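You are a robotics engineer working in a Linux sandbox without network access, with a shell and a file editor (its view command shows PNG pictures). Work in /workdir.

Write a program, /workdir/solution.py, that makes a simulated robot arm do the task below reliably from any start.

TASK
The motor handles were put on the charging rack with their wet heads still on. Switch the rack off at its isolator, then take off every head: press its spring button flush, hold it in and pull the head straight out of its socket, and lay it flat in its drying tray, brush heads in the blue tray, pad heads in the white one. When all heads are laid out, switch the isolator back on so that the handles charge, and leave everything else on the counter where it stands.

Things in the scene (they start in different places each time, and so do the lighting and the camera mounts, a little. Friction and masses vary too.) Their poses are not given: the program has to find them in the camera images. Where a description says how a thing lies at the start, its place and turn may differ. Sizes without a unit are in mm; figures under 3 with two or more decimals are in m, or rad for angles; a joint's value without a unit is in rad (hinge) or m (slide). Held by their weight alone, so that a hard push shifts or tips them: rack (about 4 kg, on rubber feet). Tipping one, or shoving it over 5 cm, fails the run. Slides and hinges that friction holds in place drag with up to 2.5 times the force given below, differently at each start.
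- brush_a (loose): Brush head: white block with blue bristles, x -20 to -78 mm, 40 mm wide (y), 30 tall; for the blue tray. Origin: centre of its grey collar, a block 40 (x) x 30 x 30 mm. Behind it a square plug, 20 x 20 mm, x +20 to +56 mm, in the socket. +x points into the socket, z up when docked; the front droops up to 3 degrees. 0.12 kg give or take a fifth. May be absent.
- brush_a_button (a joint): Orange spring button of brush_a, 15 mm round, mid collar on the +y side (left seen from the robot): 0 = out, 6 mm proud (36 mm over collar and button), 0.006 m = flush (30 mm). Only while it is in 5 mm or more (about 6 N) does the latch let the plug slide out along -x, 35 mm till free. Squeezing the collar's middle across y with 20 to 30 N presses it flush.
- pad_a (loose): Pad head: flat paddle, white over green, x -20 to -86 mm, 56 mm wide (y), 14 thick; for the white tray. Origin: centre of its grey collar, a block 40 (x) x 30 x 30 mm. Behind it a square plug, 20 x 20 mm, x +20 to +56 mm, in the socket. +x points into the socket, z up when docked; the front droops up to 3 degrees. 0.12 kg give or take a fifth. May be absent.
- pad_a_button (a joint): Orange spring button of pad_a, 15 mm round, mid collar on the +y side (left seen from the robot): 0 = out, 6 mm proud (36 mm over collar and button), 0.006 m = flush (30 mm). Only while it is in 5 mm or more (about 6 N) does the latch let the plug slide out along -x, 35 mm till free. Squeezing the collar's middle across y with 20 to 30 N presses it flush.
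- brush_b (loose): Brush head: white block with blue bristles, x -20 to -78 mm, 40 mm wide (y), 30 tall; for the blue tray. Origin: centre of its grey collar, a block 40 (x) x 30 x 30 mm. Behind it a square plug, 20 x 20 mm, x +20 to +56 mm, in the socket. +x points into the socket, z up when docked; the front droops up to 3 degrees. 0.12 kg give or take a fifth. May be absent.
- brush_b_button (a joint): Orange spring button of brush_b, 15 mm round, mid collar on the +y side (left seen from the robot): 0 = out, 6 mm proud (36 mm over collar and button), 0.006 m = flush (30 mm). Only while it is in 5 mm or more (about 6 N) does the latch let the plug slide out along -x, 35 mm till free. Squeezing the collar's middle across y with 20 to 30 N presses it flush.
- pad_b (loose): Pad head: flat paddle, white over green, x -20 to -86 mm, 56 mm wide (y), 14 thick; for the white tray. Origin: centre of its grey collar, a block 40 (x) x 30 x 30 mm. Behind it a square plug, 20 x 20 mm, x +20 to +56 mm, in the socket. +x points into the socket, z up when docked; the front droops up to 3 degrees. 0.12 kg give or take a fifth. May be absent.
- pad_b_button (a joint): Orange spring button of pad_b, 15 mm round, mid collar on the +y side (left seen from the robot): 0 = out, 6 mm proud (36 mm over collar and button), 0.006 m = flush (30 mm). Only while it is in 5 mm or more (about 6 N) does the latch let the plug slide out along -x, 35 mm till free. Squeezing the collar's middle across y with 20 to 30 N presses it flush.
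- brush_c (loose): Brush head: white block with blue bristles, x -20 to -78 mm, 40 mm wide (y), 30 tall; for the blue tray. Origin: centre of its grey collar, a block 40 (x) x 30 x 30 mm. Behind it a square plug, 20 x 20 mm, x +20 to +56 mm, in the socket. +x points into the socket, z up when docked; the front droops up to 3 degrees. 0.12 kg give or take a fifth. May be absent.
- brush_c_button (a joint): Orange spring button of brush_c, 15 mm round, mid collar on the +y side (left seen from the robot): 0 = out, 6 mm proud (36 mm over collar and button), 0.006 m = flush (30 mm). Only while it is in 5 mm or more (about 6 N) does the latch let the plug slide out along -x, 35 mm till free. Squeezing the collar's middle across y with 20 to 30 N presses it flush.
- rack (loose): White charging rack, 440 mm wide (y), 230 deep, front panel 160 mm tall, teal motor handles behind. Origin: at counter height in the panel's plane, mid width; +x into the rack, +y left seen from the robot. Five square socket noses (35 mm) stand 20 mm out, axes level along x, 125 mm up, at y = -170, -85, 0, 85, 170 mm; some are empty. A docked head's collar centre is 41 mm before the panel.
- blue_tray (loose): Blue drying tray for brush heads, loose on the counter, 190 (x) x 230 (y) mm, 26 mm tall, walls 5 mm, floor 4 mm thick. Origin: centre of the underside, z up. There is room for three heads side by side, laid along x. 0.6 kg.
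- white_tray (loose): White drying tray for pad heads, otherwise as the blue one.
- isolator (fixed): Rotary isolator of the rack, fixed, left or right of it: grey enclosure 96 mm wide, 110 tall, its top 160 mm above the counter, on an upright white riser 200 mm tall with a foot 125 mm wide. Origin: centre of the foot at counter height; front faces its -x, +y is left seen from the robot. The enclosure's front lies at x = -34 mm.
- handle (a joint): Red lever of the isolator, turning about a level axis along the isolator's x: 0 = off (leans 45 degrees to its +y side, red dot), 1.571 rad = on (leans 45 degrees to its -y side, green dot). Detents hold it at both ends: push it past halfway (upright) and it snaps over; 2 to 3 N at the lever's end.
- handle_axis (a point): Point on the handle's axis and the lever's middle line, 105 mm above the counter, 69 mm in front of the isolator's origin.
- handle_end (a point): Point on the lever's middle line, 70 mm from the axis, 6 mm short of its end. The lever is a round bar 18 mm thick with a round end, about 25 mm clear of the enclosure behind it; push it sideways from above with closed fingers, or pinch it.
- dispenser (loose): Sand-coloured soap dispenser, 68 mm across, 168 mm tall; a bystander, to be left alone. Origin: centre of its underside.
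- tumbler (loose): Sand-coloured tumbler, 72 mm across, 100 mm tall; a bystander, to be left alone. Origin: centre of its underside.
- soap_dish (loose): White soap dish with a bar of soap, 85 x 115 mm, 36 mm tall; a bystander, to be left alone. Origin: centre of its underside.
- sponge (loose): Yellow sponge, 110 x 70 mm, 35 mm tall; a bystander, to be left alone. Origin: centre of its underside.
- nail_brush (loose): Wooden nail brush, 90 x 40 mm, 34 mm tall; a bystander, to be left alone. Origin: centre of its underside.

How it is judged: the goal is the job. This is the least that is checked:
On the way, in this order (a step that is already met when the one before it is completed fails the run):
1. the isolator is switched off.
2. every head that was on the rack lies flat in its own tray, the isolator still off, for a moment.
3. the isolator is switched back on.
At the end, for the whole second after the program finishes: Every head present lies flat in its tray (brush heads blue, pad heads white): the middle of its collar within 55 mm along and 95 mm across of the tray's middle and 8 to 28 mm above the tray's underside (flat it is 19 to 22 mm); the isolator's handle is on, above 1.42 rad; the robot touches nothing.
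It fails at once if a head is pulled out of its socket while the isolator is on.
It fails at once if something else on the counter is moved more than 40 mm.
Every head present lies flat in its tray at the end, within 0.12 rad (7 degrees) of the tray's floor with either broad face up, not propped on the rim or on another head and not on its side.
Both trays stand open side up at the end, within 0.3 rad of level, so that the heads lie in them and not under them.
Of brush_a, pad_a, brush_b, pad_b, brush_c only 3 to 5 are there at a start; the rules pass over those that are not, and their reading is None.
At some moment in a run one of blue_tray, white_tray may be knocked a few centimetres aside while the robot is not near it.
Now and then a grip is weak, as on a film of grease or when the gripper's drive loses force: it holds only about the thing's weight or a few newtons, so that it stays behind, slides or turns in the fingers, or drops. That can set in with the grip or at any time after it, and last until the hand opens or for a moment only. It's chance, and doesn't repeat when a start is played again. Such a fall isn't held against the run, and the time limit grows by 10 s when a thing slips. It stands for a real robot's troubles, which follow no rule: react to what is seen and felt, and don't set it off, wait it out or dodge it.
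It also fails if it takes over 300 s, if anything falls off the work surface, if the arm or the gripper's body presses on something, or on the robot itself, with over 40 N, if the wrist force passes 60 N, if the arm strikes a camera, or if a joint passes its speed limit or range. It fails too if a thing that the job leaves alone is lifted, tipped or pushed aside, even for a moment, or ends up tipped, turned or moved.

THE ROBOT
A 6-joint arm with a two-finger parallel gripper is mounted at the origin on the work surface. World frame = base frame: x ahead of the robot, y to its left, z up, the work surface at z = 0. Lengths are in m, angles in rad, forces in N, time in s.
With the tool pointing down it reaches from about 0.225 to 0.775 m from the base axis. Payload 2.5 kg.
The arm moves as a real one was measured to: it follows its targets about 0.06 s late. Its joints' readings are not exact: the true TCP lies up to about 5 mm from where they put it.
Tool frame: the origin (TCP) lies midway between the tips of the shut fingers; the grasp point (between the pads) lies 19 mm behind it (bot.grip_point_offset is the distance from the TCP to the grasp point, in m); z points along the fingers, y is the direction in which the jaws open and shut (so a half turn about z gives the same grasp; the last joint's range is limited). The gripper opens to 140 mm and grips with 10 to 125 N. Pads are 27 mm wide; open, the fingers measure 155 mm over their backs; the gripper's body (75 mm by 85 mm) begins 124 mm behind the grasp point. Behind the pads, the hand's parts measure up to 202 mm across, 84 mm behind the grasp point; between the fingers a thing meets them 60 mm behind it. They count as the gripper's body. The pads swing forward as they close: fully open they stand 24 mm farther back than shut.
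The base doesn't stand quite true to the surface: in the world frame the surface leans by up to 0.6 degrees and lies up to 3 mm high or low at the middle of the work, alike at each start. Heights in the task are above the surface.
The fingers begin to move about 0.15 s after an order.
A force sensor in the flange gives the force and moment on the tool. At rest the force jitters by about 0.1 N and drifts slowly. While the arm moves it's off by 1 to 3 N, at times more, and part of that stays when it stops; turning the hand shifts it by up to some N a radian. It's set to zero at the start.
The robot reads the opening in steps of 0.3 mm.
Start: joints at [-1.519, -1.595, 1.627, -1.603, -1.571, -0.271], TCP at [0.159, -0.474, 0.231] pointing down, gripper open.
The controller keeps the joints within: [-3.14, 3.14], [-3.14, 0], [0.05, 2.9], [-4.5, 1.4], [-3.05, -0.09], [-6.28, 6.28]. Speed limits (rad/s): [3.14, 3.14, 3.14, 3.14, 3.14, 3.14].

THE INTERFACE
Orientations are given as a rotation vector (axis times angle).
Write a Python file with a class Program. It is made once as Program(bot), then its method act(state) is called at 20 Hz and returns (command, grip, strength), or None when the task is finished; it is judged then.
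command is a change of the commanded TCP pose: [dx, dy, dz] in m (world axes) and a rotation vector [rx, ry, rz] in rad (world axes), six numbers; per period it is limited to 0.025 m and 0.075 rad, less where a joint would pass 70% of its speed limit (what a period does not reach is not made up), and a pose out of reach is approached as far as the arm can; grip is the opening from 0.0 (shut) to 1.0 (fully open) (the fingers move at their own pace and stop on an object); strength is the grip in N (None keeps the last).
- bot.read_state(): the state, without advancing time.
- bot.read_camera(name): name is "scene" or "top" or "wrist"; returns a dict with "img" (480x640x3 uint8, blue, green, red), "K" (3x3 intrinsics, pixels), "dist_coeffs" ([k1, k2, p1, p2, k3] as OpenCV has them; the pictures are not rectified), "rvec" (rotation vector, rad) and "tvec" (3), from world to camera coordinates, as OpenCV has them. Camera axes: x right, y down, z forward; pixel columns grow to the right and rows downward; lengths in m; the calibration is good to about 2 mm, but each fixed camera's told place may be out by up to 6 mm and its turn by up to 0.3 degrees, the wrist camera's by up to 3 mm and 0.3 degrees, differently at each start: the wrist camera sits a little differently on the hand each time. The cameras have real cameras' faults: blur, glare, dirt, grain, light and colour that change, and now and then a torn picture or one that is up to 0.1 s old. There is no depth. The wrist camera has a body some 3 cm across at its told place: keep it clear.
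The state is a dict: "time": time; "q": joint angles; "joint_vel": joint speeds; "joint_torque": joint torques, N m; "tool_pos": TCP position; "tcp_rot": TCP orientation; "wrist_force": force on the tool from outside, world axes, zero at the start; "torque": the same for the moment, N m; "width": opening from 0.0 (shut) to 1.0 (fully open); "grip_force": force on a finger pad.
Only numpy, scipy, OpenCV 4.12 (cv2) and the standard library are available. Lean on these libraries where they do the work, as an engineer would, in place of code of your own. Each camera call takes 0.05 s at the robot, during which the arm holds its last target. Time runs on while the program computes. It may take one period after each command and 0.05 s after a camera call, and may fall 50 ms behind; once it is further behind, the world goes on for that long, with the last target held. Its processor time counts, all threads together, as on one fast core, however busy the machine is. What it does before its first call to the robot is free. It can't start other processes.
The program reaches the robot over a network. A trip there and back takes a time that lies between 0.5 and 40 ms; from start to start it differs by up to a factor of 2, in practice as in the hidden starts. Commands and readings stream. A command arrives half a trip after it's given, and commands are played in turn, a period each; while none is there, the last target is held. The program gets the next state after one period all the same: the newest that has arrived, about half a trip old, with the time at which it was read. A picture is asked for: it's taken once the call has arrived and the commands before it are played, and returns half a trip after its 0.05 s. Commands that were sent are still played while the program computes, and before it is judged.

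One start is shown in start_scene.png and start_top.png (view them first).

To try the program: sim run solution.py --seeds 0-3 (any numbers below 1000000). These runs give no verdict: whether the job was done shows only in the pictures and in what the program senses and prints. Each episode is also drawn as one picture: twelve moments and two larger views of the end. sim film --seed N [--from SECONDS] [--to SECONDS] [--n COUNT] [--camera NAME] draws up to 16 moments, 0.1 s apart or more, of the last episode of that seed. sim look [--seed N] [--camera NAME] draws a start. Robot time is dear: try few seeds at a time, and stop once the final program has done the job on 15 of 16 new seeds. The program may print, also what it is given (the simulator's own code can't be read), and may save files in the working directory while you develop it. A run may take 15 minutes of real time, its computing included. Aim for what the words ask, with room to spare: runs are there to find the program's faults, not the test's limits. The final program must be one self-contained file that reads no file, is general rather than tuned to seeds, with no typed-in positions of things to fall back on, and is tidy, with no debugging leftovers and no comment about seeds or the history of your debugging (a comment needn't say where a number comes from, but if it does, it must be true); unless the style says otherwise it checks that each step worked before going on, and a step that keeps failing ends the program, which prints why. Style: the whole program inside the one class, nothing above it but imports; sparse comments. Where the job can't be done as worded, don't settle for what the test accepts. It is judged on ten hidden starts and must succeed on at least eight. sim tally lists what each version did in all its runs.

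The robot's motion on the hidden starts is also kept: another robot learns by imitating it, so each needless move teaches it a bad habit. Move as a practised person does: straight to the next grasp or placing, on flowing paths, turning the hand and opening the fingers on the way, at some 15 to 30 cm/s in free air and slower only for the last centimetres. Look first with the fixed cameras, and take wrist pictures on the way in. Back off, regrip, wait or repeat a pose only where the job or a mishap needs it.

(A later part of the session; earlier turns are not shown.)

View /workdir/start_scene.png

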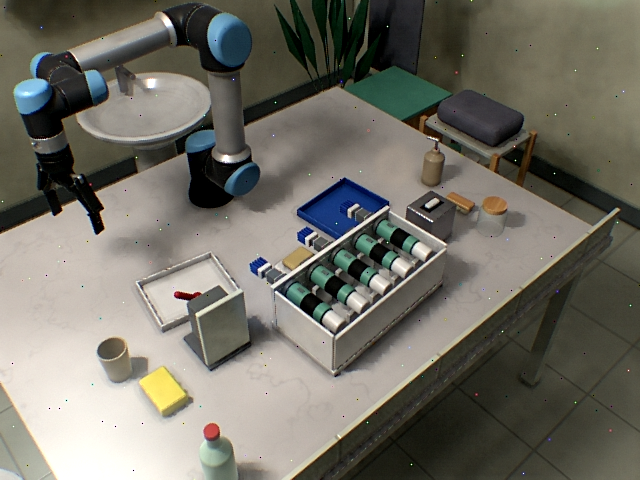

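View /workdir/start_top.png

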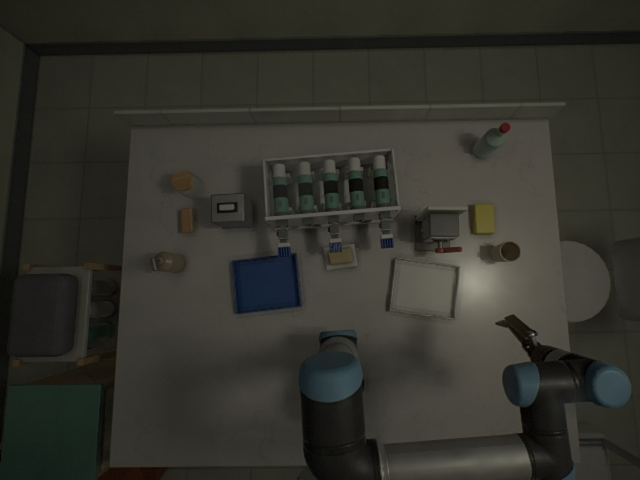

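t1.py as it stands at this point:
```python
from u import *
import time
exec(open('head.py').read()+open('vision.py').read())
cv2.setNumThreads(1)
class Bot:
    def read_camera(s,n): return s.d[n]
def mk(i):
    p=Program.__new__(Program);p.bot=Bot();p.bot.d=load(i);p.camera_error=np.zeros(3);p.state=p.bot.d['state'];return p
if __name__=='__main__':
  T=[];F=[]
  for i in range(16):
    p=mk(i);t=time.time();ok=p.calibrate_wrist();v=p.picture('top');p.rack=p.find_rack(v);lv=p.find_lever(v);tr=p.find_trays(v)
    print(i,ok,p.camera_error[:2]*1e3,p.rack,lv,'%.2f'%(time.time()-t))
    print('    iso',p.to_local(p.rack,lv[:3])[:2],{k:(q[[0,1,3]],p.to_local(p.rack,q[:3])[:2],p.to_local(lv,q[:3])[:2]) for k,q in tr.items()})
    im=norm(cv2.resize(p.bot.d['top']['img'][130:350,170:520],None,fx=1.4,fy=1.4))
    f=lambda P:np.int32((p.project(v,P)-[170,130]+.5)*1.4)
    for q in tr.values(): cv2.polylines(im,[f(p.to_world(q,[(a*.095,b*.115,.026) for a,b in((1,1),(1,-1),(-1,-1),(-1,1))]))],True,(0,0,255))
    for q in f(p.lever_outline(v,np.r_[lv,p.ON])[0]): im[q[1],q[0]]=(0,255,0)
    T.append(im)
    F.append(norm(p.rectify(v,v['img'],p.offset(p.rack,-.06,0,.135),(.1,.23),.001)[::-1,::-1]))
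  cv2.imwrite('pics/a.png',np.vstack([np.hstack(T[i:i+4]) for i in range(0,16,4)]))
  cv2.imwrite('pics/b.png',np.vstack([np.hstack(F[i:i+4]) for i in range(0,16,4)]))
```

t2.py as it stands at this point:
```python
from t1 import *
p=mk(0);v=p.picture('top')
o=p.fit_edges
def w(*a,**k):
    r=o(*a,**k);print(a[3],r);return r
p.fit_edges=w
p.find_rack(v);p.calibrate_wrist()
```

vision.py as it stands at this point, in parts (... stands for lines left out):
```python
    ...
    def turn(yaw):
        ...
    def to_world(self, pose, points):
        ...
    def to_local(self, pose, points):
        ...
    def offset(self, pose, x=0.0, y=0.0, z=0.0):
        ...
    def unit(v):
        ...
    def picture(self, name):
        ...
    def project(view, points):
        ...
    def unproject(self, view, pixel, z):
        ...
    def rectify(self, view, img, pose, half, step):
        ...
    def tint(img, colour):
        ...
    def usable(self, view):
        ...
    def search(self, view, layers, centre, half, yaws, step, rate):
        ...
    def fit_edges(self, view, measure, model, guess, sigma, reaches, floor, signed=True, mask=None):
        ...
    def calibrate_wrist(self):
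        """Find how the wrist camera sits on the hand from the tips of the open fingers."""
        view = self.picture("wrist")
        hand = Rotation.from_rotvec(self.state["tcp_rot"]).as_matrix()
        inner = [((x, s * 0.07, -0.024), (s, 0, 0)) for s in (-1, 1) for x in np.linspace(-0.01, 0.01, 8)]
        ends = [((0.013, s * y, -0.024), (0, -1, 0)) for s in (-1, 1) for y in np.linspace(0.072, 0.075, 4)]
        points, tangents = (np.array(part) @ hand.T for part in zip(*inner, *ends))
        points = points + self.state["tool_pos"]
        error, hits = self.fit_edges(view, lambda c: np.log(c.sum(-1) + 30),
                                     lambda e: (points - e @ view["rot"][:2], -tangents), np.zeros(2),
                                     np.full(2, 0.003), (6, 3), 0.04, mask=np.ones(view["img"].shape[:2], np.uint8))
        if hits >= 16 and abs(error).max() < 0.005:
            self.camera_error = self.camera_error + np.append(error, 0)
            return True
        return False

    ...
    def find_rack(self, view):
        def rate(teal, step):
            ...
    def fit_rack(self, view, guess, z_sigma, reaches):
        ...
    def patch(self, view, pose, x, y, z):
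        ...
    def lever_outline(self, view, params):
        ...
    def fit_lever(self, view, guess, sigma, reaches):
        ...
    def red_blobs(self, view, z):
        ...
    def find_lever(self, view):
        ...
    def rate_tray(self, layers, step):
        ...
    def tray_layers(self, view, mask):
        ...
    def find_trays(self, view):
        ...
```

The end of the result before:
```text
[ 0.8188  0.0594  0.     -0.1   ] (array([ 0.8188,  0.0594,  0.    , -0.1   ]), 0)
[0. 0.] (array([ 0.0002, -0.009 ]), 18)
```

```bash
cd /workdir; cat > t2.py <<'E'
from t1 import *
p=mk(0);v=p.picture('top')
teal = np.clip(p.tint(v["img"], "teal"), 0, 0.4)
o=p.rectify(v,teal,np.array([.65,0,.14,-.1]),(.35,.55),.004);print(o.shape,o.dtype,o.max(),np.argwhere(o>.3).mean(0))
step=.004
x, y = np.meshgrid(np.arange(-24, 25) * step + 0.09, np.arange(-60, 61) * step, indexing="ij")
handles = (abs(y[..., None] - p.SOCKETS).min(-1) < 0.023) & (x > 0.03) & (x < 0.145)
m=cv2.matchTemplate(o, np.float32(handles & (abs(x - 0.0975) > 0.0215)), cv2.TM_CCOEFF_NORMED)
print(m.shape,cv2.minMaxLoc(m))
E
python3 t2.py
```

```text
(175, 277) float32 0.30523255 [ 96.3333 136.6667]
(127, 157) (-0.3919205665588379, 1.0, (82, 120), (97, 126))
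```

```bash
cd /workdir; sed -i 's/TM_CCOEFF_NORMED)$/TM_CCOEFF)/; s/-0.024), (s, 0, 0))/-0.024), (-s, 0, 0))/; s/\[:2\], -tangents)/[:2], tangents)/; s/"teal"), 0, 0.4)/"teal"), 0, 0.25)/' vision.py; rm pics/a.png pics/b.png; python3 t1.py
```

View /workdir/pics/a.png

View /workdir/pics/b.png

```text
0 True [ 0.302 -2.36 ] [ 0.5616  0.0801  0.0001 -0.1018] [ 0.4632 -0.2757  0.     -0.0389] 0.21
    iso [-0.0617 -0.364 ] {'pad': (array([ 0.3153, -0.323 , -0.255 ]), array([-0.204 , -0.4261]), array([-0.146, -0.053])), 'brush': (array([ 0.3578,  0.3718, -0.045 ]), array([-0.2324,  0.2695]), array([-0.1305,  0.643 ]))}
1 True [ 3.0129 -1.6063] [ 0.6317 -0.0161 -0.0002  0.0875] [ 0.5474 -0.393  -0.      0.0274] 0.20
    iso [-0.1168 -0.368 ] {'pad': (array([ 0.3655, -0.2887, -0.48  ]), array([-0.289 , -0.2482]), array([-0.1791,  0.1092])), 'brush': (array([ 0.3418,  0.2693, -0.195 ]), array([-0.2639,  0.3096]), array([-0.1875,  0.6676]))}
2 True [ 0.0965 -2.0879] [ 0.555  -0.0334  0.0002 -0.0829] [0.4702 0.3471 0.     0.1021] 0.14
    iso [-0.116   0.3722] {'pad': (array([ 0.4093, -0.4048, -0.255 ]), array([-0.1144, -0.3822]), array([-0.1372, -0.7418])), 'brush': (array([0.3497, 0.2861, 0.225 ]), array([-0.231 ,  0.3014]), array([-0.126 , -0.0485]))}
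3 True [ 1.0634 -0.6314] [0.5421 0.0302 0.     0.0161] [0.459  0.4132 0.     0.0433] 0.15
    iso [-0.077   0.3843] {'pad': (array([ 0.3786, -0.3159,  0.135 ]), array([-0.1691, -0.3434]), array([-0.1119, -0.725 ])), 'brush': (array([0.3406, 0.2668, 0.09  ]), array([-0.1978,  0.2398]), array([-0.1247, -0.1412]))}
4 True [0.834 1.07 ] [ 0.6771 -0.0008 -0.0003 -0.0894] [ 0.5723 -0.3695 -0.     -0.0157] 0.12
    iso [-0.0715 -0.3765] {'pad': (array([ 0.3541, -0.3096,  0.15  ]), array([-0.2942, -0.3363]), array([-0.2191,  0.0564])), 'brush': (array([0.4674, 0.3613, 0.24  ]), array([-0.2412,  0.342 ]), array([-0.1163,  0.729 ]))}
5 True [0.1016 2.1958] [ 0.5961 -0.0097 -0.0001 -0.0483] [ 0.4824 -0.3744 -0.     -0.0456] 0.13
    iso [-0.0959 -0.3697] {'pad': (array([ 0.3479, -0.2911, -0.45  ]), array([-0.2343, -0.293 ]), array([-0.1381,  0.0771])), 'brush': (array([ 0.4905,  0.3802, -0.075 ]), array([-0.1243,  0.3843]), array([-0.0263,  0.7541]))}
6 True [ 0.2644 -1.3413] [ 0.6148  0.039  -0.     -0.0216] [ 0.531  -0.3157  0.      0.036 ] 0.13
    iso [-0.076  -0.3564] {'pad': (array([ 0.4123, -0.3574,  0.075 ]), array([-0.1939, -0.4007]), array([-0.1202, -0.0374])), 'brush': (array([0.3061, 0.3235, 0.45  ]), array([-0.3148,  0.2777]), array([-0.2018,  0.6468]))}
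7 True [ 1.7386 -0.7987] [ 0.6082 -0.0964 -0.     -0.0522] [0.5199 0.241  0.     0.0725] 0.13
    iso [-0.1058  0.3324] {'brush': (array([ 0.3412, -0.4083, -0.39  ]), array([-0.2503, -0.3254]), array([-0.2252, -0.6346])), 'pad': (array([ 0.393,  0.303, -0.   ]), array([-0.2358,  0.3877]), array([-0.122,  0.071]))}
8 True [ 1.7237 -1.5591] [0.6919 0.1235 0.0001 0.0539] [ 0.6004 -0.2546  0.     -0.0593] 0.14
    iso [-0.1117 -0.3726] {'brush': (array([ 0.3862, -0.251 , -0.21  ]), array([-0.3254, -0.3575]), array([-0.2141, -0.0092])), 'pad': (array([0.305 , 0.3548, 0.345 ]), array([-0.3739,  0.2518]), array([-0.331 ,  0.5908]))}
9 True [-0.2644 -0.4474] [0.6009 0.0498 0.0001 0.0509] [ 0.4937 -0.2982 -0.     -0.0294] 0.20
    iso [-0.1248 -0.3422] {'brush': (array([ 0.3524, -0.2781, -0.03  ]), array([-0.2649, -0.3148]), array([-0.1419,  0.016 ])), 'pad': (array([ 0.4002,  0.1675, -0.525 ]), array([-0.1945,  0.1278]), array([-0.1071,  0.4628]))}
10 True [ 2.8262 -1.3416] [ 0.571  -0.0383 -0.0001 -0.075 ] [ 0.4551 -0.3869  0.     -0.0658] 0.20
    iso [-0.0895 -0.3563] {'pad': (array([ 0.3129, -0.3587, -0.135 ]), array([-0.2333, -0.3388]), array([-0.1437,  0.0188])), 'brush': (array([0.4509, 0.3968, 0.285 ]), array([-0.1523,  0.4249]), array([-0.0557,  0.7817]))}
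11 True [-0.383  -2.0329] [ 0.6204 -0.0624 -0.     -0.0924] [ 0.5342  0.3203 -0.     -0.0945] 0.20
    iso [-0.1211  0.3731] {'pad': (array([ 0.3316, -0.2594, -0.21  ]), array([-0.2694, -0.2227]), array([-0.147 , -0.5962])), 'brush': (array([0.3696, 0.3569, 0.24  ]), array([-0.2884,  0.3945]), array([-0.1673,  0.021 ]))}
12 True [ 1.5287 -0.2393] [ 0.5982  0.0743  0.     -0.0689] [ 0.5067  0.4282  0.     -0.0321] 0.20
    iso [-0.1156  0.3467] {'pad': (array([ 0.3639, -0.2277, -0.285 ]), array([-0.2129, -0.3174]), array([-0.1217, -0.6601])), 'brush': (array([0.3989, 0.2939, 0.285 ]), array([-0.2139,  0.2053]), array([-0.1035, -0.1377]))}
13 True [-0.8425 -1.0119] [ 0.6387  0.081   0.0003 -0.0504] [ 0.5338  0.4364 -0.     -0.0371] 0.20
    iso [-0.1227  0.3497] {'brush': (array([ 0.4254, -0.3012, -0.21  ]), array([-0.1938, -0.3925]), array([-0.0809, -0.7411])), 'pad': (array([0.366 , 0.3414, 0.555 ]), array([-0.2854,  0.2463]), array([-0.1641, -0.1012]))}
14 True [ 0.2715 -1.6856] [ 0.6534 -0.1157  0.0001  0.0741] [ 0.5547  0.2661  0.     -0.0254] 0.21
    iso [-0.0702  0.388 ] {'brush': (array([ 0.4651, -0.2991,  0.015 ]), array([-0.2014, -0.169 ]), array([-0.0752, -0.5673])), 'pad': (array([0.2997, 0.3398, 0.24  ]), array([-0.319 ,  0.4804]), array([-0.2567,  0.0673]))}
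15 True [ 3.9506 -0.7184] [ 0.5938  0.0345  0.     -0.0915] [0.4787 0.3886 0.     0.0239] 0.20
    iso [-0.147  0.342] {'pad': (array([ 0.3504, -0.3392, -0.135 ]), array([-0.2082, -0.3944]), array([-0.1456, -0.7245])), 'brush': (array([0.3434, 0.3706, 0.195 ]), array([-0.2801,  0.3118]), array([-0.1357, -0.0147]))}
```

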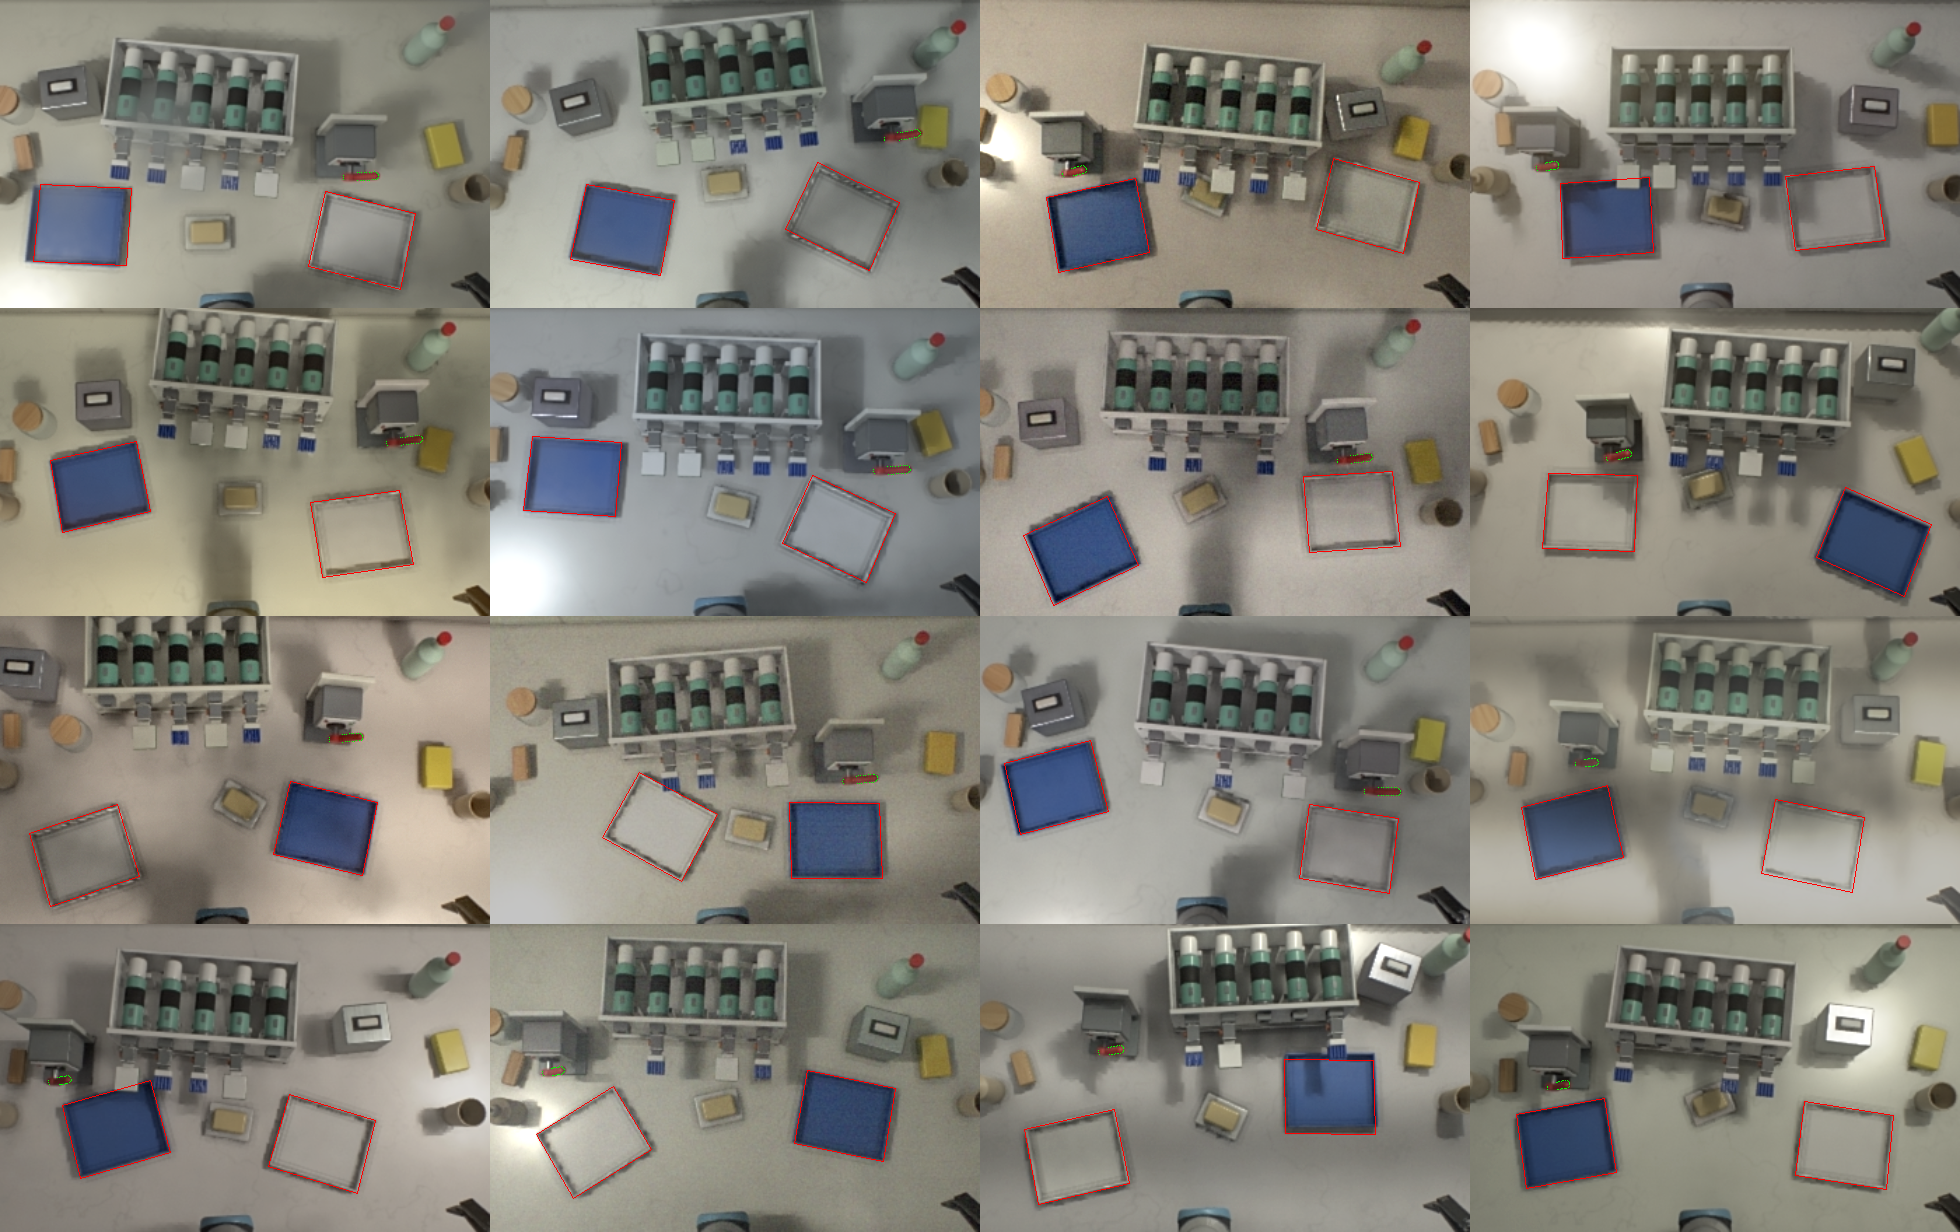

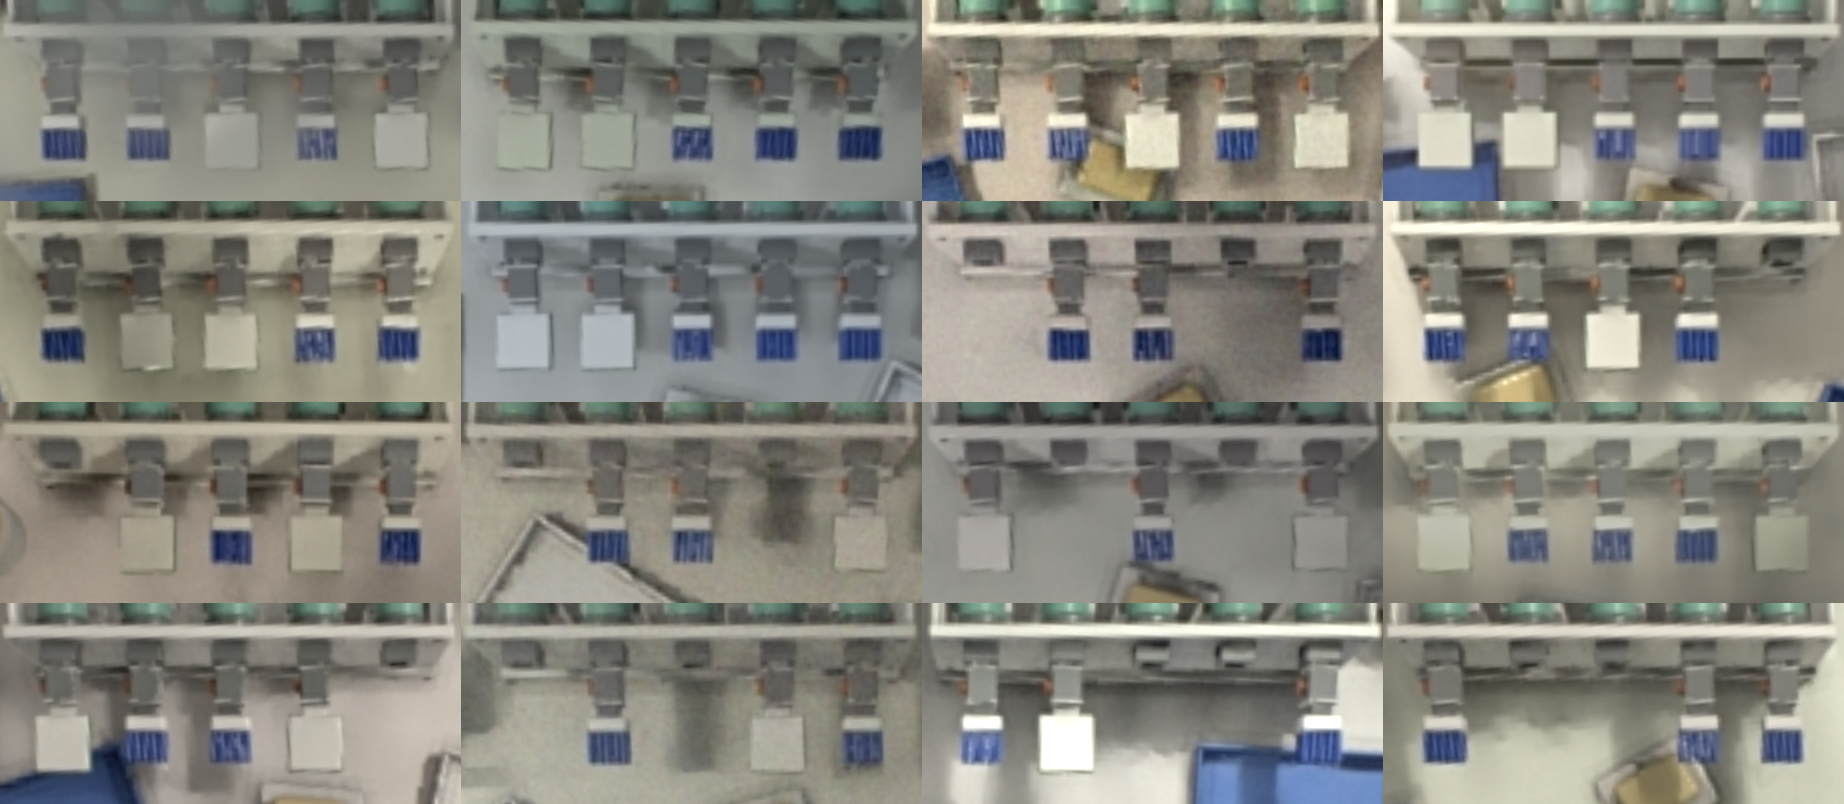

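```bash
cd /workdir; cat > t2.py <<'E'
from t1 import *
truth="bbpbp ppbbb bbpbp ppbbb bppbb ppbbb .bb.b bbpb. .pbpb .bb.p p.b.p pbbbp pbbp. .b.pb bp..b b..bb".split()
F={k:[] for k in 'bp.'}
for i in range(16):
  p=mk(i);v=p.picture('top');p.rack=p.find_rack(v)
  for y,k in zip(p.SOCKETS[::-1],truth[i]):
    h=p.offset(p.rack,-.041,y,.125)
    P=lambda x,y,z:p.patch(v,h,x,y,z)
    L=lambda x,y,z:np.log(np.median(P(x,y,z)[:,1])+5)
    o=np.percentile(p.tint(P((-.008,.008),(.013,.025),0),'orange'),85)-np.median(p.tint(P((-.012,.012),(-.01,.01),.015),'orange'))
    bl=np.median(p.tint(P((-.074,-.052),(-.015,.015),.01),'blue'))-np.median(p.tint(P((-.012,.012),(-.01,.01),.015),'blue'))
    blk=L((-.04,-.034),(-.014,.014),.012)-L((-.01,.01),(-.008,.008),.015)
    m=np.log(p.rectify(v,v['img'],p.offset(h,-.035,0,.01),(.056,.04),.002)[...,1]+5);g=abs(cv2.Sobel(m,-1,1,0,scale=.125));gx=abs(cv2.Sobel(m,-1,0,1,scale=.125))
    def e(x0,x1,y): 
        r=slice(int((x0+.091)/.002),int((x1+.091)/.002));c=int(round(y/.002))
        return np.mean([np.median(g[r,20+s*c-2:20+s*c+3].max(1)) for s in(-1,1)])
    F[k].append((o,bl,blk,e(-.018,.012,.015),e(-.082,-.034,.028),np.median(gx[30:39,14:27].max(0))))
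for k in F: print(k,len(F[k]),'\n',np.sort(F[k],0)[[0,1,2,-3,-2,-1]])
E
python3 t2.py
```

```text
b 41 
 [[0.0453 0.2328 0.3091 0.0238 0.0175 0.0855]
 [0.0967 0.297  0.4054 0.0535 0.0199 0.1357]
 [0.1032 0.332  0.4198 0.0574 0.0207 0.1526]
 [0.2623 0.7589 0.6597 0.1795 0.1157 0.2833]
 [0.2714 0.7759 0.6641 0.1843 0.1218 0.2962]
 [0.2813 0.7837 0.6974 0.1942 0.134  0.2971]]
p 24 
 [[ 0.0951 -0.0924  0.367   0.0432  0.0656  0.0853]
 [ 0.1004 -0.0884  0.4081  0.0433  0.076   0.1082]
 [ 0.128  -0.0774  0.4132  0.0491  0.0772  0.1097]
 [ 0.2423 -0.0141  0.6023  0.1437  0.23    0.177 ]
 [ 0.2543 -0.0118  0.6053  0.1486  0.231   0.2003]
 [ 0.2962 -0.0106  0.6521  0.1767  0.2311  0.2503]]
. 15 
 [[ 0.001  -0.0155  0.0665  0.0096  0.0033  0.0052]
 [ 0.0038 -0.009   0.0842  0.0103  0.0034  0.0095]
 [ 0.0058 -0.009   0.1124  0.0104  0.0051  0.0155]
 [ 0.0128  0.0169  0.3698  0.0307  0.0215  0.0387]
 [ 0.0145  0.0234  0.3901  0.0446  0.0276  0.0466]
 [ 0.024   0.3363  0.4125  0.0507  0.0328  0.0625]]
```

```bash
cd /workdir; cat > heads.py <<'E'

    def track_tray(self, view, guess):
        """Find a tray near where it was last seen, in a wrist picture."""
        layers = self.tray_layers(view, self.usable(view))
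        score, pose = self.search(view, layers, guess[:3] + [0, 0, 0.022], self.TRAY_HALF + 0.07,
                                  guess[3] + np.arange(-5, 6) * 0.06, 0.004, self.rate_tray)
        score, pose = self.search(view, layers, pose[:3], self.TRAY_HALF + 0.012,
                                  pose[3] + np.arange(-2, 3) * 0.018, 0.002, self.rate_tray)
        return self.offset(pose, z=-0.022) if score > 0.12 else None

    # ---- heads ----

    def socket(self, index):
        return self.offset(self.rack, self.COLLAR_X, self.SOCKETS[index], self.COLLAR_Z)

    def docked_kind(self, view, index):
        """'brush', 'pad' or None, told by the orange button, the collar's front edge and the bristles."""
        head = self.socket(index)
        collar = self.patch(view, head, (-0.012, 0.012), (-0.01, 0.01), 0.015)
        button = self.patch(view, head, (-0.008, 0.008), (0.013, 0.025), 0)
        orange = np.percentile(self.tint(button, "orange"), 85) - np.median(self.tint(collar, "orange"))
        neck = self.rectify(view, view["img"], self.offset(head, -0.023, 0, 0.01), (0.01, 0.012), 0.002)
        edge = np.median(abs(cv2.Sobel(np.log(neck[..., 1] + 5), -1, 0, 1, scale=0.125)).max(0))
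        if orange + edge < 0.105:
            return None
        bristles = self.patch(view, head, (-0.074, -0.052), (-0.015, 0.015), 0.01)
        return "brush" if np.median(self.tint(bristles, "blue")) - np.median(self.tint(collar, "blue")) > 0.11 else "pad"

E
cat > motion.py <<'E'
    # ---- motion ----

    def tick(self, count=1):
        """Let control periods pass. The command trails the lead point through a smoothing window."""
        for _ in range(count):
            self.trail.append(self.lead.copy())
            command = self.window @ np.array(self.trail)
            change, self.command = command - self.command, command
            self.velocity = change[:3] / self.DT
            yield np.array([*change[:3], 0, 0, change[3]]), self.opening / self.STROKE, self.strength

    def settle(self):
        while abs(self.command - self.lead).max() > 1e-4:
            yield from self.tick()

    def halt(self, pose=None):
        self.lead = (self.command if pose is None else pose).copy()
        self.trail.extend([self.lead.copy()] * len(self.window))

    def advance(self, goal, speed):
        gap = goal - self.lead
        periods = max(np.linalg.norm(gap[:3]) / speed, abs(gap[3]) / self.TURN_SPEED) / self.DT
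        self.lead = self.lead + gap / max(periods, 1)
        return periods <= 1

    def glide(self, *goals, speed=FREE_SPEED):
        for goal in goals:
            arrived = False
            while not arrived:
                arrived = self.advance(goal, speed)
                yield from self.tick()

    def descend(self, goal, look, margin, speed):
        """Come down on goal(), no nearer than margin until look() is satisfied with a wrist picture."""
        sure, tries, wait = False, 0, 0
        while True:
            target = self.offset(goal(), z=0 if sure else margin)
            aside = np.linalg.norm((target - self.lead)[:2])
            if aside > speed * self.DT:
                target[2] = max(target[2], self.lead[2] - 0.3 * aside)
            if self.advance(target, speed) and sure:
                return True
            yield from self.tick()
            wait -= 1
            if not sure and wait <= 0 and np.linalg.norm(self.velocity[:2]) < 0.04:
                sure, tries, wait = look(self.picture("wrist")), tries + 1, 2
                if not sure and tries >= 8:
                    return False

    @property
    def gap(self):
        return self.state["width"] * self.STROKE

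    @property
    def force(self):
        return np.array(self.state["wrist_force"])

    # ---- free space ----

    def obstacles(self, skip=None):
        """Boxes as (frame, centre, half size)."""
        boxes = [(self.rack, (0.105, 0, 0.08), (0.125, 0.22, 0.08)),
                 (self.lever, (0, 0.023, 0.128), (0.01, 0.036, 0.036)),
                 (self.lever, (0.06, 0, 0.08), (0.04, 0.05, 0.08)),
                 (self.lever, (0.105, 0, 0.1), (0.012, 0.063, 0.1))]
        return boxes + [(self.socket(i), (-0.033, 0, 0), (0.053, 0.028, 0.017)) for i in self.docked if i != skip]

    def clearance(self, path, boxes, loaded):
        slabs = [(0, 0.014, 0.035), (0.03, 0.014, 0.035), (0.06, 0.016, 0.055), (0.09, 0.02, 0.08),
                 (0.12, 0.02, 0.08), (0.145, 0.038, 0.06), (0.175, 0.038, 0.045)]
        body = [(a * x, b * y, z) for z, x, y in slabs for a in (-1, 1) for b in (-1, -0.5, 0, 0.5, 1)]
        if loaded:
            body += [(x, b * y, z) for x, y in ((-0.086, 0.028), (-0.055, 0.028), (-0.028, 0.028), (0.03, 0.012),
                                                (0.056, 0.01)) for b in (-1, 0, 1) for z in (-0.01, 0.023)]
        poses = [pose for a, b in zip(path, path[1:])
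                 for pose in np.linspace(a, b, 2 + int(np.linalg.norm((b - a)[:3]) / 0.025))] or path
        body = np.array(body)
        points = np.vstack([self.to_world(pose, body) for pose in poses])
        return min((abs(self.to_local(frame, points) - centre) - half).max(1).min() for frame, centre, half in boxes)

    def clearest(self, paths, boxes, loaded, enough=0.018):
        """The shortest path with enough room, else the one with most."""
        best = (-np.inf, None)
        for path in sorted(paths, key=lambda p: np.linalg.norm(np.diff(p, axis=0)[:, :3], axis=1).sum()):
            room = self.clearance(path, boxes, loaded)
            if room > best[0] + 0.001:
                best = (room, path)
            if room >= enough:
                break
        return best[1]

    @staticmethod
    def at_height(pose, z):
        return np.array([pose[0], pose[1], z, pose[3]])

E
cat > task.py <<'E'
    # ---- the job ----

    def __init__(self, bot):
        cv2.setNumThreads(1)
        self.bot = bot
        self.state = bot.read_state()
        hand = Rotation.from_rotvec(self.state["tcp_rot"]).as_matrix()
        self.command = np.append(self.state["tool_pos"], np.arctan2(hand[1, 0], hand[0, 0]))
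        self.window = np.hanning(11)[1:-1] / np.hanning(11).sum()
        self.trail = deque(maxlen=len(self.window))
        self.halt()
        self.velocity = np.zeros(3)
        self.opening, self.strength = self.STROKE, self.SQUEEZE
        self.camera_error = np.zeros(3)
        self.script = self.run()

    def act(self, state):
        self.state = state
        try:
            return next(self.script, None)
        except self.Failure as failure:
            print("Stopped:", failure)
            return None

    def run(self):
        self.survey()
        yield from self.switch(self.OFF)
        while self.docked:
            index = self.next_head()
            kind = self.docked[index]
            yield from self.take_off(index)
            yield from self.lay_down(kind)
        yield from self.switch(self.ON)
        yield from self.settle()

    def survey(self):
        any(self.calibrate_wrist() for _ in range(3))
        for _ in range(6):
            view = self.picture("top")
            view["img"] = (view["img"] + self.picture("top")["img"]) / 2
            self.rack = self.find_rack(view)
            if self.rack is None:
                continue
            self.lever, self.trays = self.find_lever(view), self.find_trays(view)
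            self.docked = {i: kind for i in range(5) if (kind := self.docked_kind(view, i))}
            if self.lever is not None and self.trays and self.docked:
                self.slots = {"brush": [-0.064, 0, 0.064], "pad": [-0.048, 0.048]}
                return
        raise self.Failure("the rack, its heads, the isolator and the trays were not all found")

    def see_rack(self, view):
        pose = self.fit_rack(view, self.rack, 0.005, (18, 6, 2))
        if pose is None:
            return False
        change, self.rack = pose - self.rack, pose
        return np.linalg.norm(change[:3]) < 0.004

    def see_lever(self, view, lean):
        guess = np.append(self.lever, lean)
        middle = self.to_world(self.lever, [0, 0.03 * np.sin(lean), 0.127])
        blob = min(self.red_blobs(view, middle[2]), key=lambda b: np.linalg.norm(b - middle), default=None)
        if blob is None or np.linalg.norm(blob - middle) > 0.04:
            return False
        guess[:2] += (blob - middle)[:2]
        params, hits = self.fit_lever(view, guess, (0.01, 0.01, 1e-4, 0.05, 1e-3), (8, 4, 2))
        if hits < 14:
            return False
        change, self.lever = params[:4] - self.lever, params[:4]
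        return np.linalg.norm(change[:2]) < 0.004

    def lever_lean(self, view):
        """The lever's lean as a wrist picture shows it."""
        leans, radii = np.arange(-0.8, 0.81, 0.05), np.linspace(0.02, 0.07, 11)
        points = np.dstack([np.zeros((len(leans), len(radii))), np.outer(np.sin(leans), radii),
                            self.LEVER_Z + np.outer(np.cos(leans), radii)])
        grid = np.float32(self.project(view, self.to_world(self.lever, points)))
        red = self.tint(cv2.remap(view["img"], grid, None, cv2.INTER_LINEAR), "red") > 0.25
        covered = np.flatnonzero(red.mean(1) > 0.9)
        if not len(covered):
            return None
        guess = np.append(self.lever, leans[covered[abs(leans[covered]).argmax()]])
        params, hits = self.fit_lever(view, guess, (0.003, 0.002, 0.002, 0.02, 0.2), (10, 4, 2))
        return params[4] if hits >= 14 else None

    def switch(self, wanted):
        """Push the lever over with shut fingers, following the arc of its end."""
        way = np.sign(wanted)

        def beside(lean, room=0.0):
            return self.offset(self.lever, 0, self.LEVER_REACH * np.sin(lean) - way * (0.0165 + room),
                               self.LEVER_Z + self.LEVER_REACH * np.cos(lean) - 0.014)

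        lean = -wanted
        for attempt in range(4):
            yield from self.leave_for(self.offset(beside(lean, 0.011), z=0.095), 0)
            found = yield from self.descend(lambda: beside(lean, 0.011), lambda v: self.see_lever(v, lean), 0.045, 0.15)
            if not found:
                raise self.Failure("the wrist camera does not find the lever")
            tare = self.force
            for step in np.linspace(lean, way * (0.44 + 0.07 * attempt), 12):
                yield from self.glide(beside(step), speed=0.09)
                if np.linalg.norm(self.force - tare) > 22:
                    self.halt()
                    break
            yield from self.glide(self.at_height(self.offset(self.lead, y=-way * 0.01), 0.215), speed=0.15)
            for _ in range(4):
                yield from self.tick(2)
                seen = self.lever_lean(self.picture("wrist"))
                if seen is not None and abs(seen - wanted) < 0.1:
                    return
            if seen is None:
                raise self.Failure("the lever is not seen after the push")
            lean = seen
        raise self.Failure("the lever does not go over")

    def leave_for(self, goal, opening):
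        """Travel empty-handed to a point above the next thing, setting the fingers once they are clear."""
        start = self.lead.copy()
        if start[2] < 0.06:
            start = self.at_height(start, 0.06)
            yield from self.glide(start, speed=0.2)
        paths = [[start, self.at_height(start, max(z, start[2])), goal] for z in (0.1, 0.15, 0.19, goal[2])]
        path = self.clearest(paths, self.obstacles(), False, 0.025)
        yield from self.glide(path[1])
        while not self.advance(goal, self.FREE_SPEED):
            if self.command[2] > 0.06:
                self.opening = opening
            yield from self.tick()
        self.opening = opening
        yield from self.tick()

    def slot_pose(self, kind, slot):
        return self.offset(self.trays[kind], 0.013, slot, self.TRAY_FLOOR + 0.015 - self.GRIP_DEPTH)

    def slot_room(self, kind, slot, skip=None):
        pose = self.slot_pose(kind, slot)
        return min(self.clearance([pose, self.at_height(pose, 0.16)], self.obstacles(skip), True), 0.02)

    def next_head(self):
        """The head with the roomiest way down into its tray, and of those the nearest."""
        def merit(i):
            kind = self.docked[i]
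            room = max(self.slot_room(kind, slot, i) for slot in self.slots[kind])
            return round(room, 3), -np.linalg.norm(self.socket(i)[:2] - self.lead[:2])
        return max(self.docked, key=merit)

    def take_off(self, index):
        def grip():
            return self.offset(self.socket(index), z=-self.GRIP_DEPTH)

        yield from self.leave_for(self.offset(grip(), z=0.1), 0.056)
        if not (yield from self.descend(grip, self.see_rack, 0.04, 0.14)):
            raise self.Failure("the wrist camera does not find the rack")
        yield from self.tick(4)
        self.opening = 0
        yield from self.settle()
        for _ in range(30):
            yield from self.tick()
            if self.gap < 0.0312 and self.state["grip_force"] > 15:
                break
        yield from self.tick(2)
        yield from self.glide(self.offset(self.lead, -0.015), speed=0.05)
        yield from self.glide(self.offset(self.lead, -0.035), speed=0.08)
        del self.docked[index]

    def lay_down(self, kind):
        slot = max(self.slots[kind], key=lambda s: (round(self.slot_room(kind, s), 3),
                                                    np.linalg.norm(self.slot_pose(kind, s)[:2] - self.lead[:2])))
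        start, end = self.lead.copy(), self.slot_pose(kind, slot)
        paths = [[start, self.at_height(self.offset(start, -back), high), self.at_height(end, over)]
                 for back, high in ((0.03, 0.145), (0.07, 0.15), (0.11, 0.15), (0.035, 0.19)) for over in (0.15, 0.195)]
        path = self.clearest(paths, self.obstacles(), True)
        yield from self.glide(path[1], speed=0.18)
        yield from self.glide(path[2])

        def look(view):
            pose = self.track_tray(view, self.trays[kind])
            if pose is None:
                return False
            change, self.trays[kind] = pose - self.trays[kind], pose
            return np.linalg.norm(change[:2]) < 0.008

        self.trays[kind][2] = self.rack[2]
        if not (yield from self.descend(lambda: self.offset(self.slot_pose(kind, slot), z=0.012), look, 0.05, 0.18)):
            raise self.Failure("the wrist camera does not find the tray")
        bottom = self.offset(self.lead, z=-0.022)
        for _ in range(5):
            self.advance(bottom, 0.025)
            yield from self.tick()
        tare = self.force
        while self.command[2] > bottom[2] + 1e-4 and (self.force - tare)[2] < 4:
            self.advance(bottom, 0.025)
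            yield from self.tick()
        self.halt(np.append(self.state["tool_pos"], self.command[3]))
        self.opening = 0.048
        for _ in range(20):
            yield from self.tick()
            if self.gap > 0.043:
                break
        self.slots[kind].remove(slot)
E
sed -i 's/^    SOCKETS = /    DT, STROKE, SQUEEZE = 0.05, 0.14, 30.0\n    FREE_SPEED, TURN_SPEED = 0.28, 1.2\n    GRIP_DEPTH = 0.008  # how far the fingertips reach below the middle of a collar\n    SOCKETS = /' head.py
cat > devtail.py <<'E'


import pickle as _pk, time as _t, sys as _s
_Base = Program
class Program(_Base):
    def __init__(s, bot):
        s.pics=[]; s.log=[]; np.set_printoptions(precision=4,suppress=True,linewidth=200)
        class B:
            read_state=staticmethod(bot.read_state)
            @staticmethod
            def read_camera(n):
                c=bot.read_camera(n); d=dict(c,name=n,t=s.state['time'],cmd=s.command.copy(),where=s.where(),err=s.camera_error.copy(),gap=s.gap)
                for k in('rack','lever','trays','docked'): d[k]=_pk.loads(_pk.dumps(getattr(s,k,None)))
                s.pics.append(d); return c
        super().__init__(B)
    def where(s):
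        f=_s._getframe(); n=[]
        while f: n.append(f.f_code.co_name); f=f.f_back
        return '/'.join(x for x in n[::-1][n[::-1].index('act'):] if x not in('act','run','where','read_camera','picture'))
    def stack(s):
        g=s.script; n=[]
        while g is not None and hasattr(g,'gi_code'): n.append(g.gi_code.co_name); g=g.gi_yieldfrom
        return '/'.join(n[1:-1])
    def act(s, st):
        t=_t.process_time()
        try: r=super().act(st)
        except Exception:
            import traceback; print(traceback.format_exc()); r=None
        s.log.append((st['time'],s.stack(),s.command.copy(),st['tool_pos'],st['wrist_force'],st['width']*140,st['grip_force'],s.opening,_t.process_time()-t,st['torque']))
        if r is None:
            for n in('top','wrist'): s.bot.read_camera(n)
            name='data/run_%.3f_%.3f_%d.pkl'%(s.pics[0]['tvec'][0]*0+[p for p in s.pics if p['name']=='top'][0]['tvec'][0],[p for p in s.pics if p['name']=='top'][0]['tvec'][1],_t.time()%100000)
            _pk.dump((s.pics,s.log),open(name,'wb')); print(name,len(s.pics),'pics',s.pics[-1]['docked'])
        return r
E
cat > mk.sh <<'E'
cat head.py vision.py heads.py motion.py task.py > solution.py; cat solution.py devtail.py > dev.py
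E
sh mk.sh; time sim run dev.py --seeds 0,14
```

```text
seed 0: stopped at 5.97 s: the force at the wrist passed 60 N (5.97 s)
  peaks (forces smoothed over 0.04 s; joint_speed as a share of its limit): {'wrist_N': 60.35, 'joint_speed': 0.18}
seed 14: stopped at 7.63 s: the force at the wrist passed 60 N (7.63 s)
  peaks (forces smoothed over 0.04 s; joint_speed as a share of its limit): {'wrist_N': 62.28, 'joint_speed': 0.24}
seed 0 drawn, picture: /workdir/pics/film_20_0.png
seed 14 drawn, picture: /workdir/pics/film_20_14.png
2 run

real	0m22.259s
user	0m0.045s
sys	0m0.004s
```

View /workdir/pics/film_20_0.png

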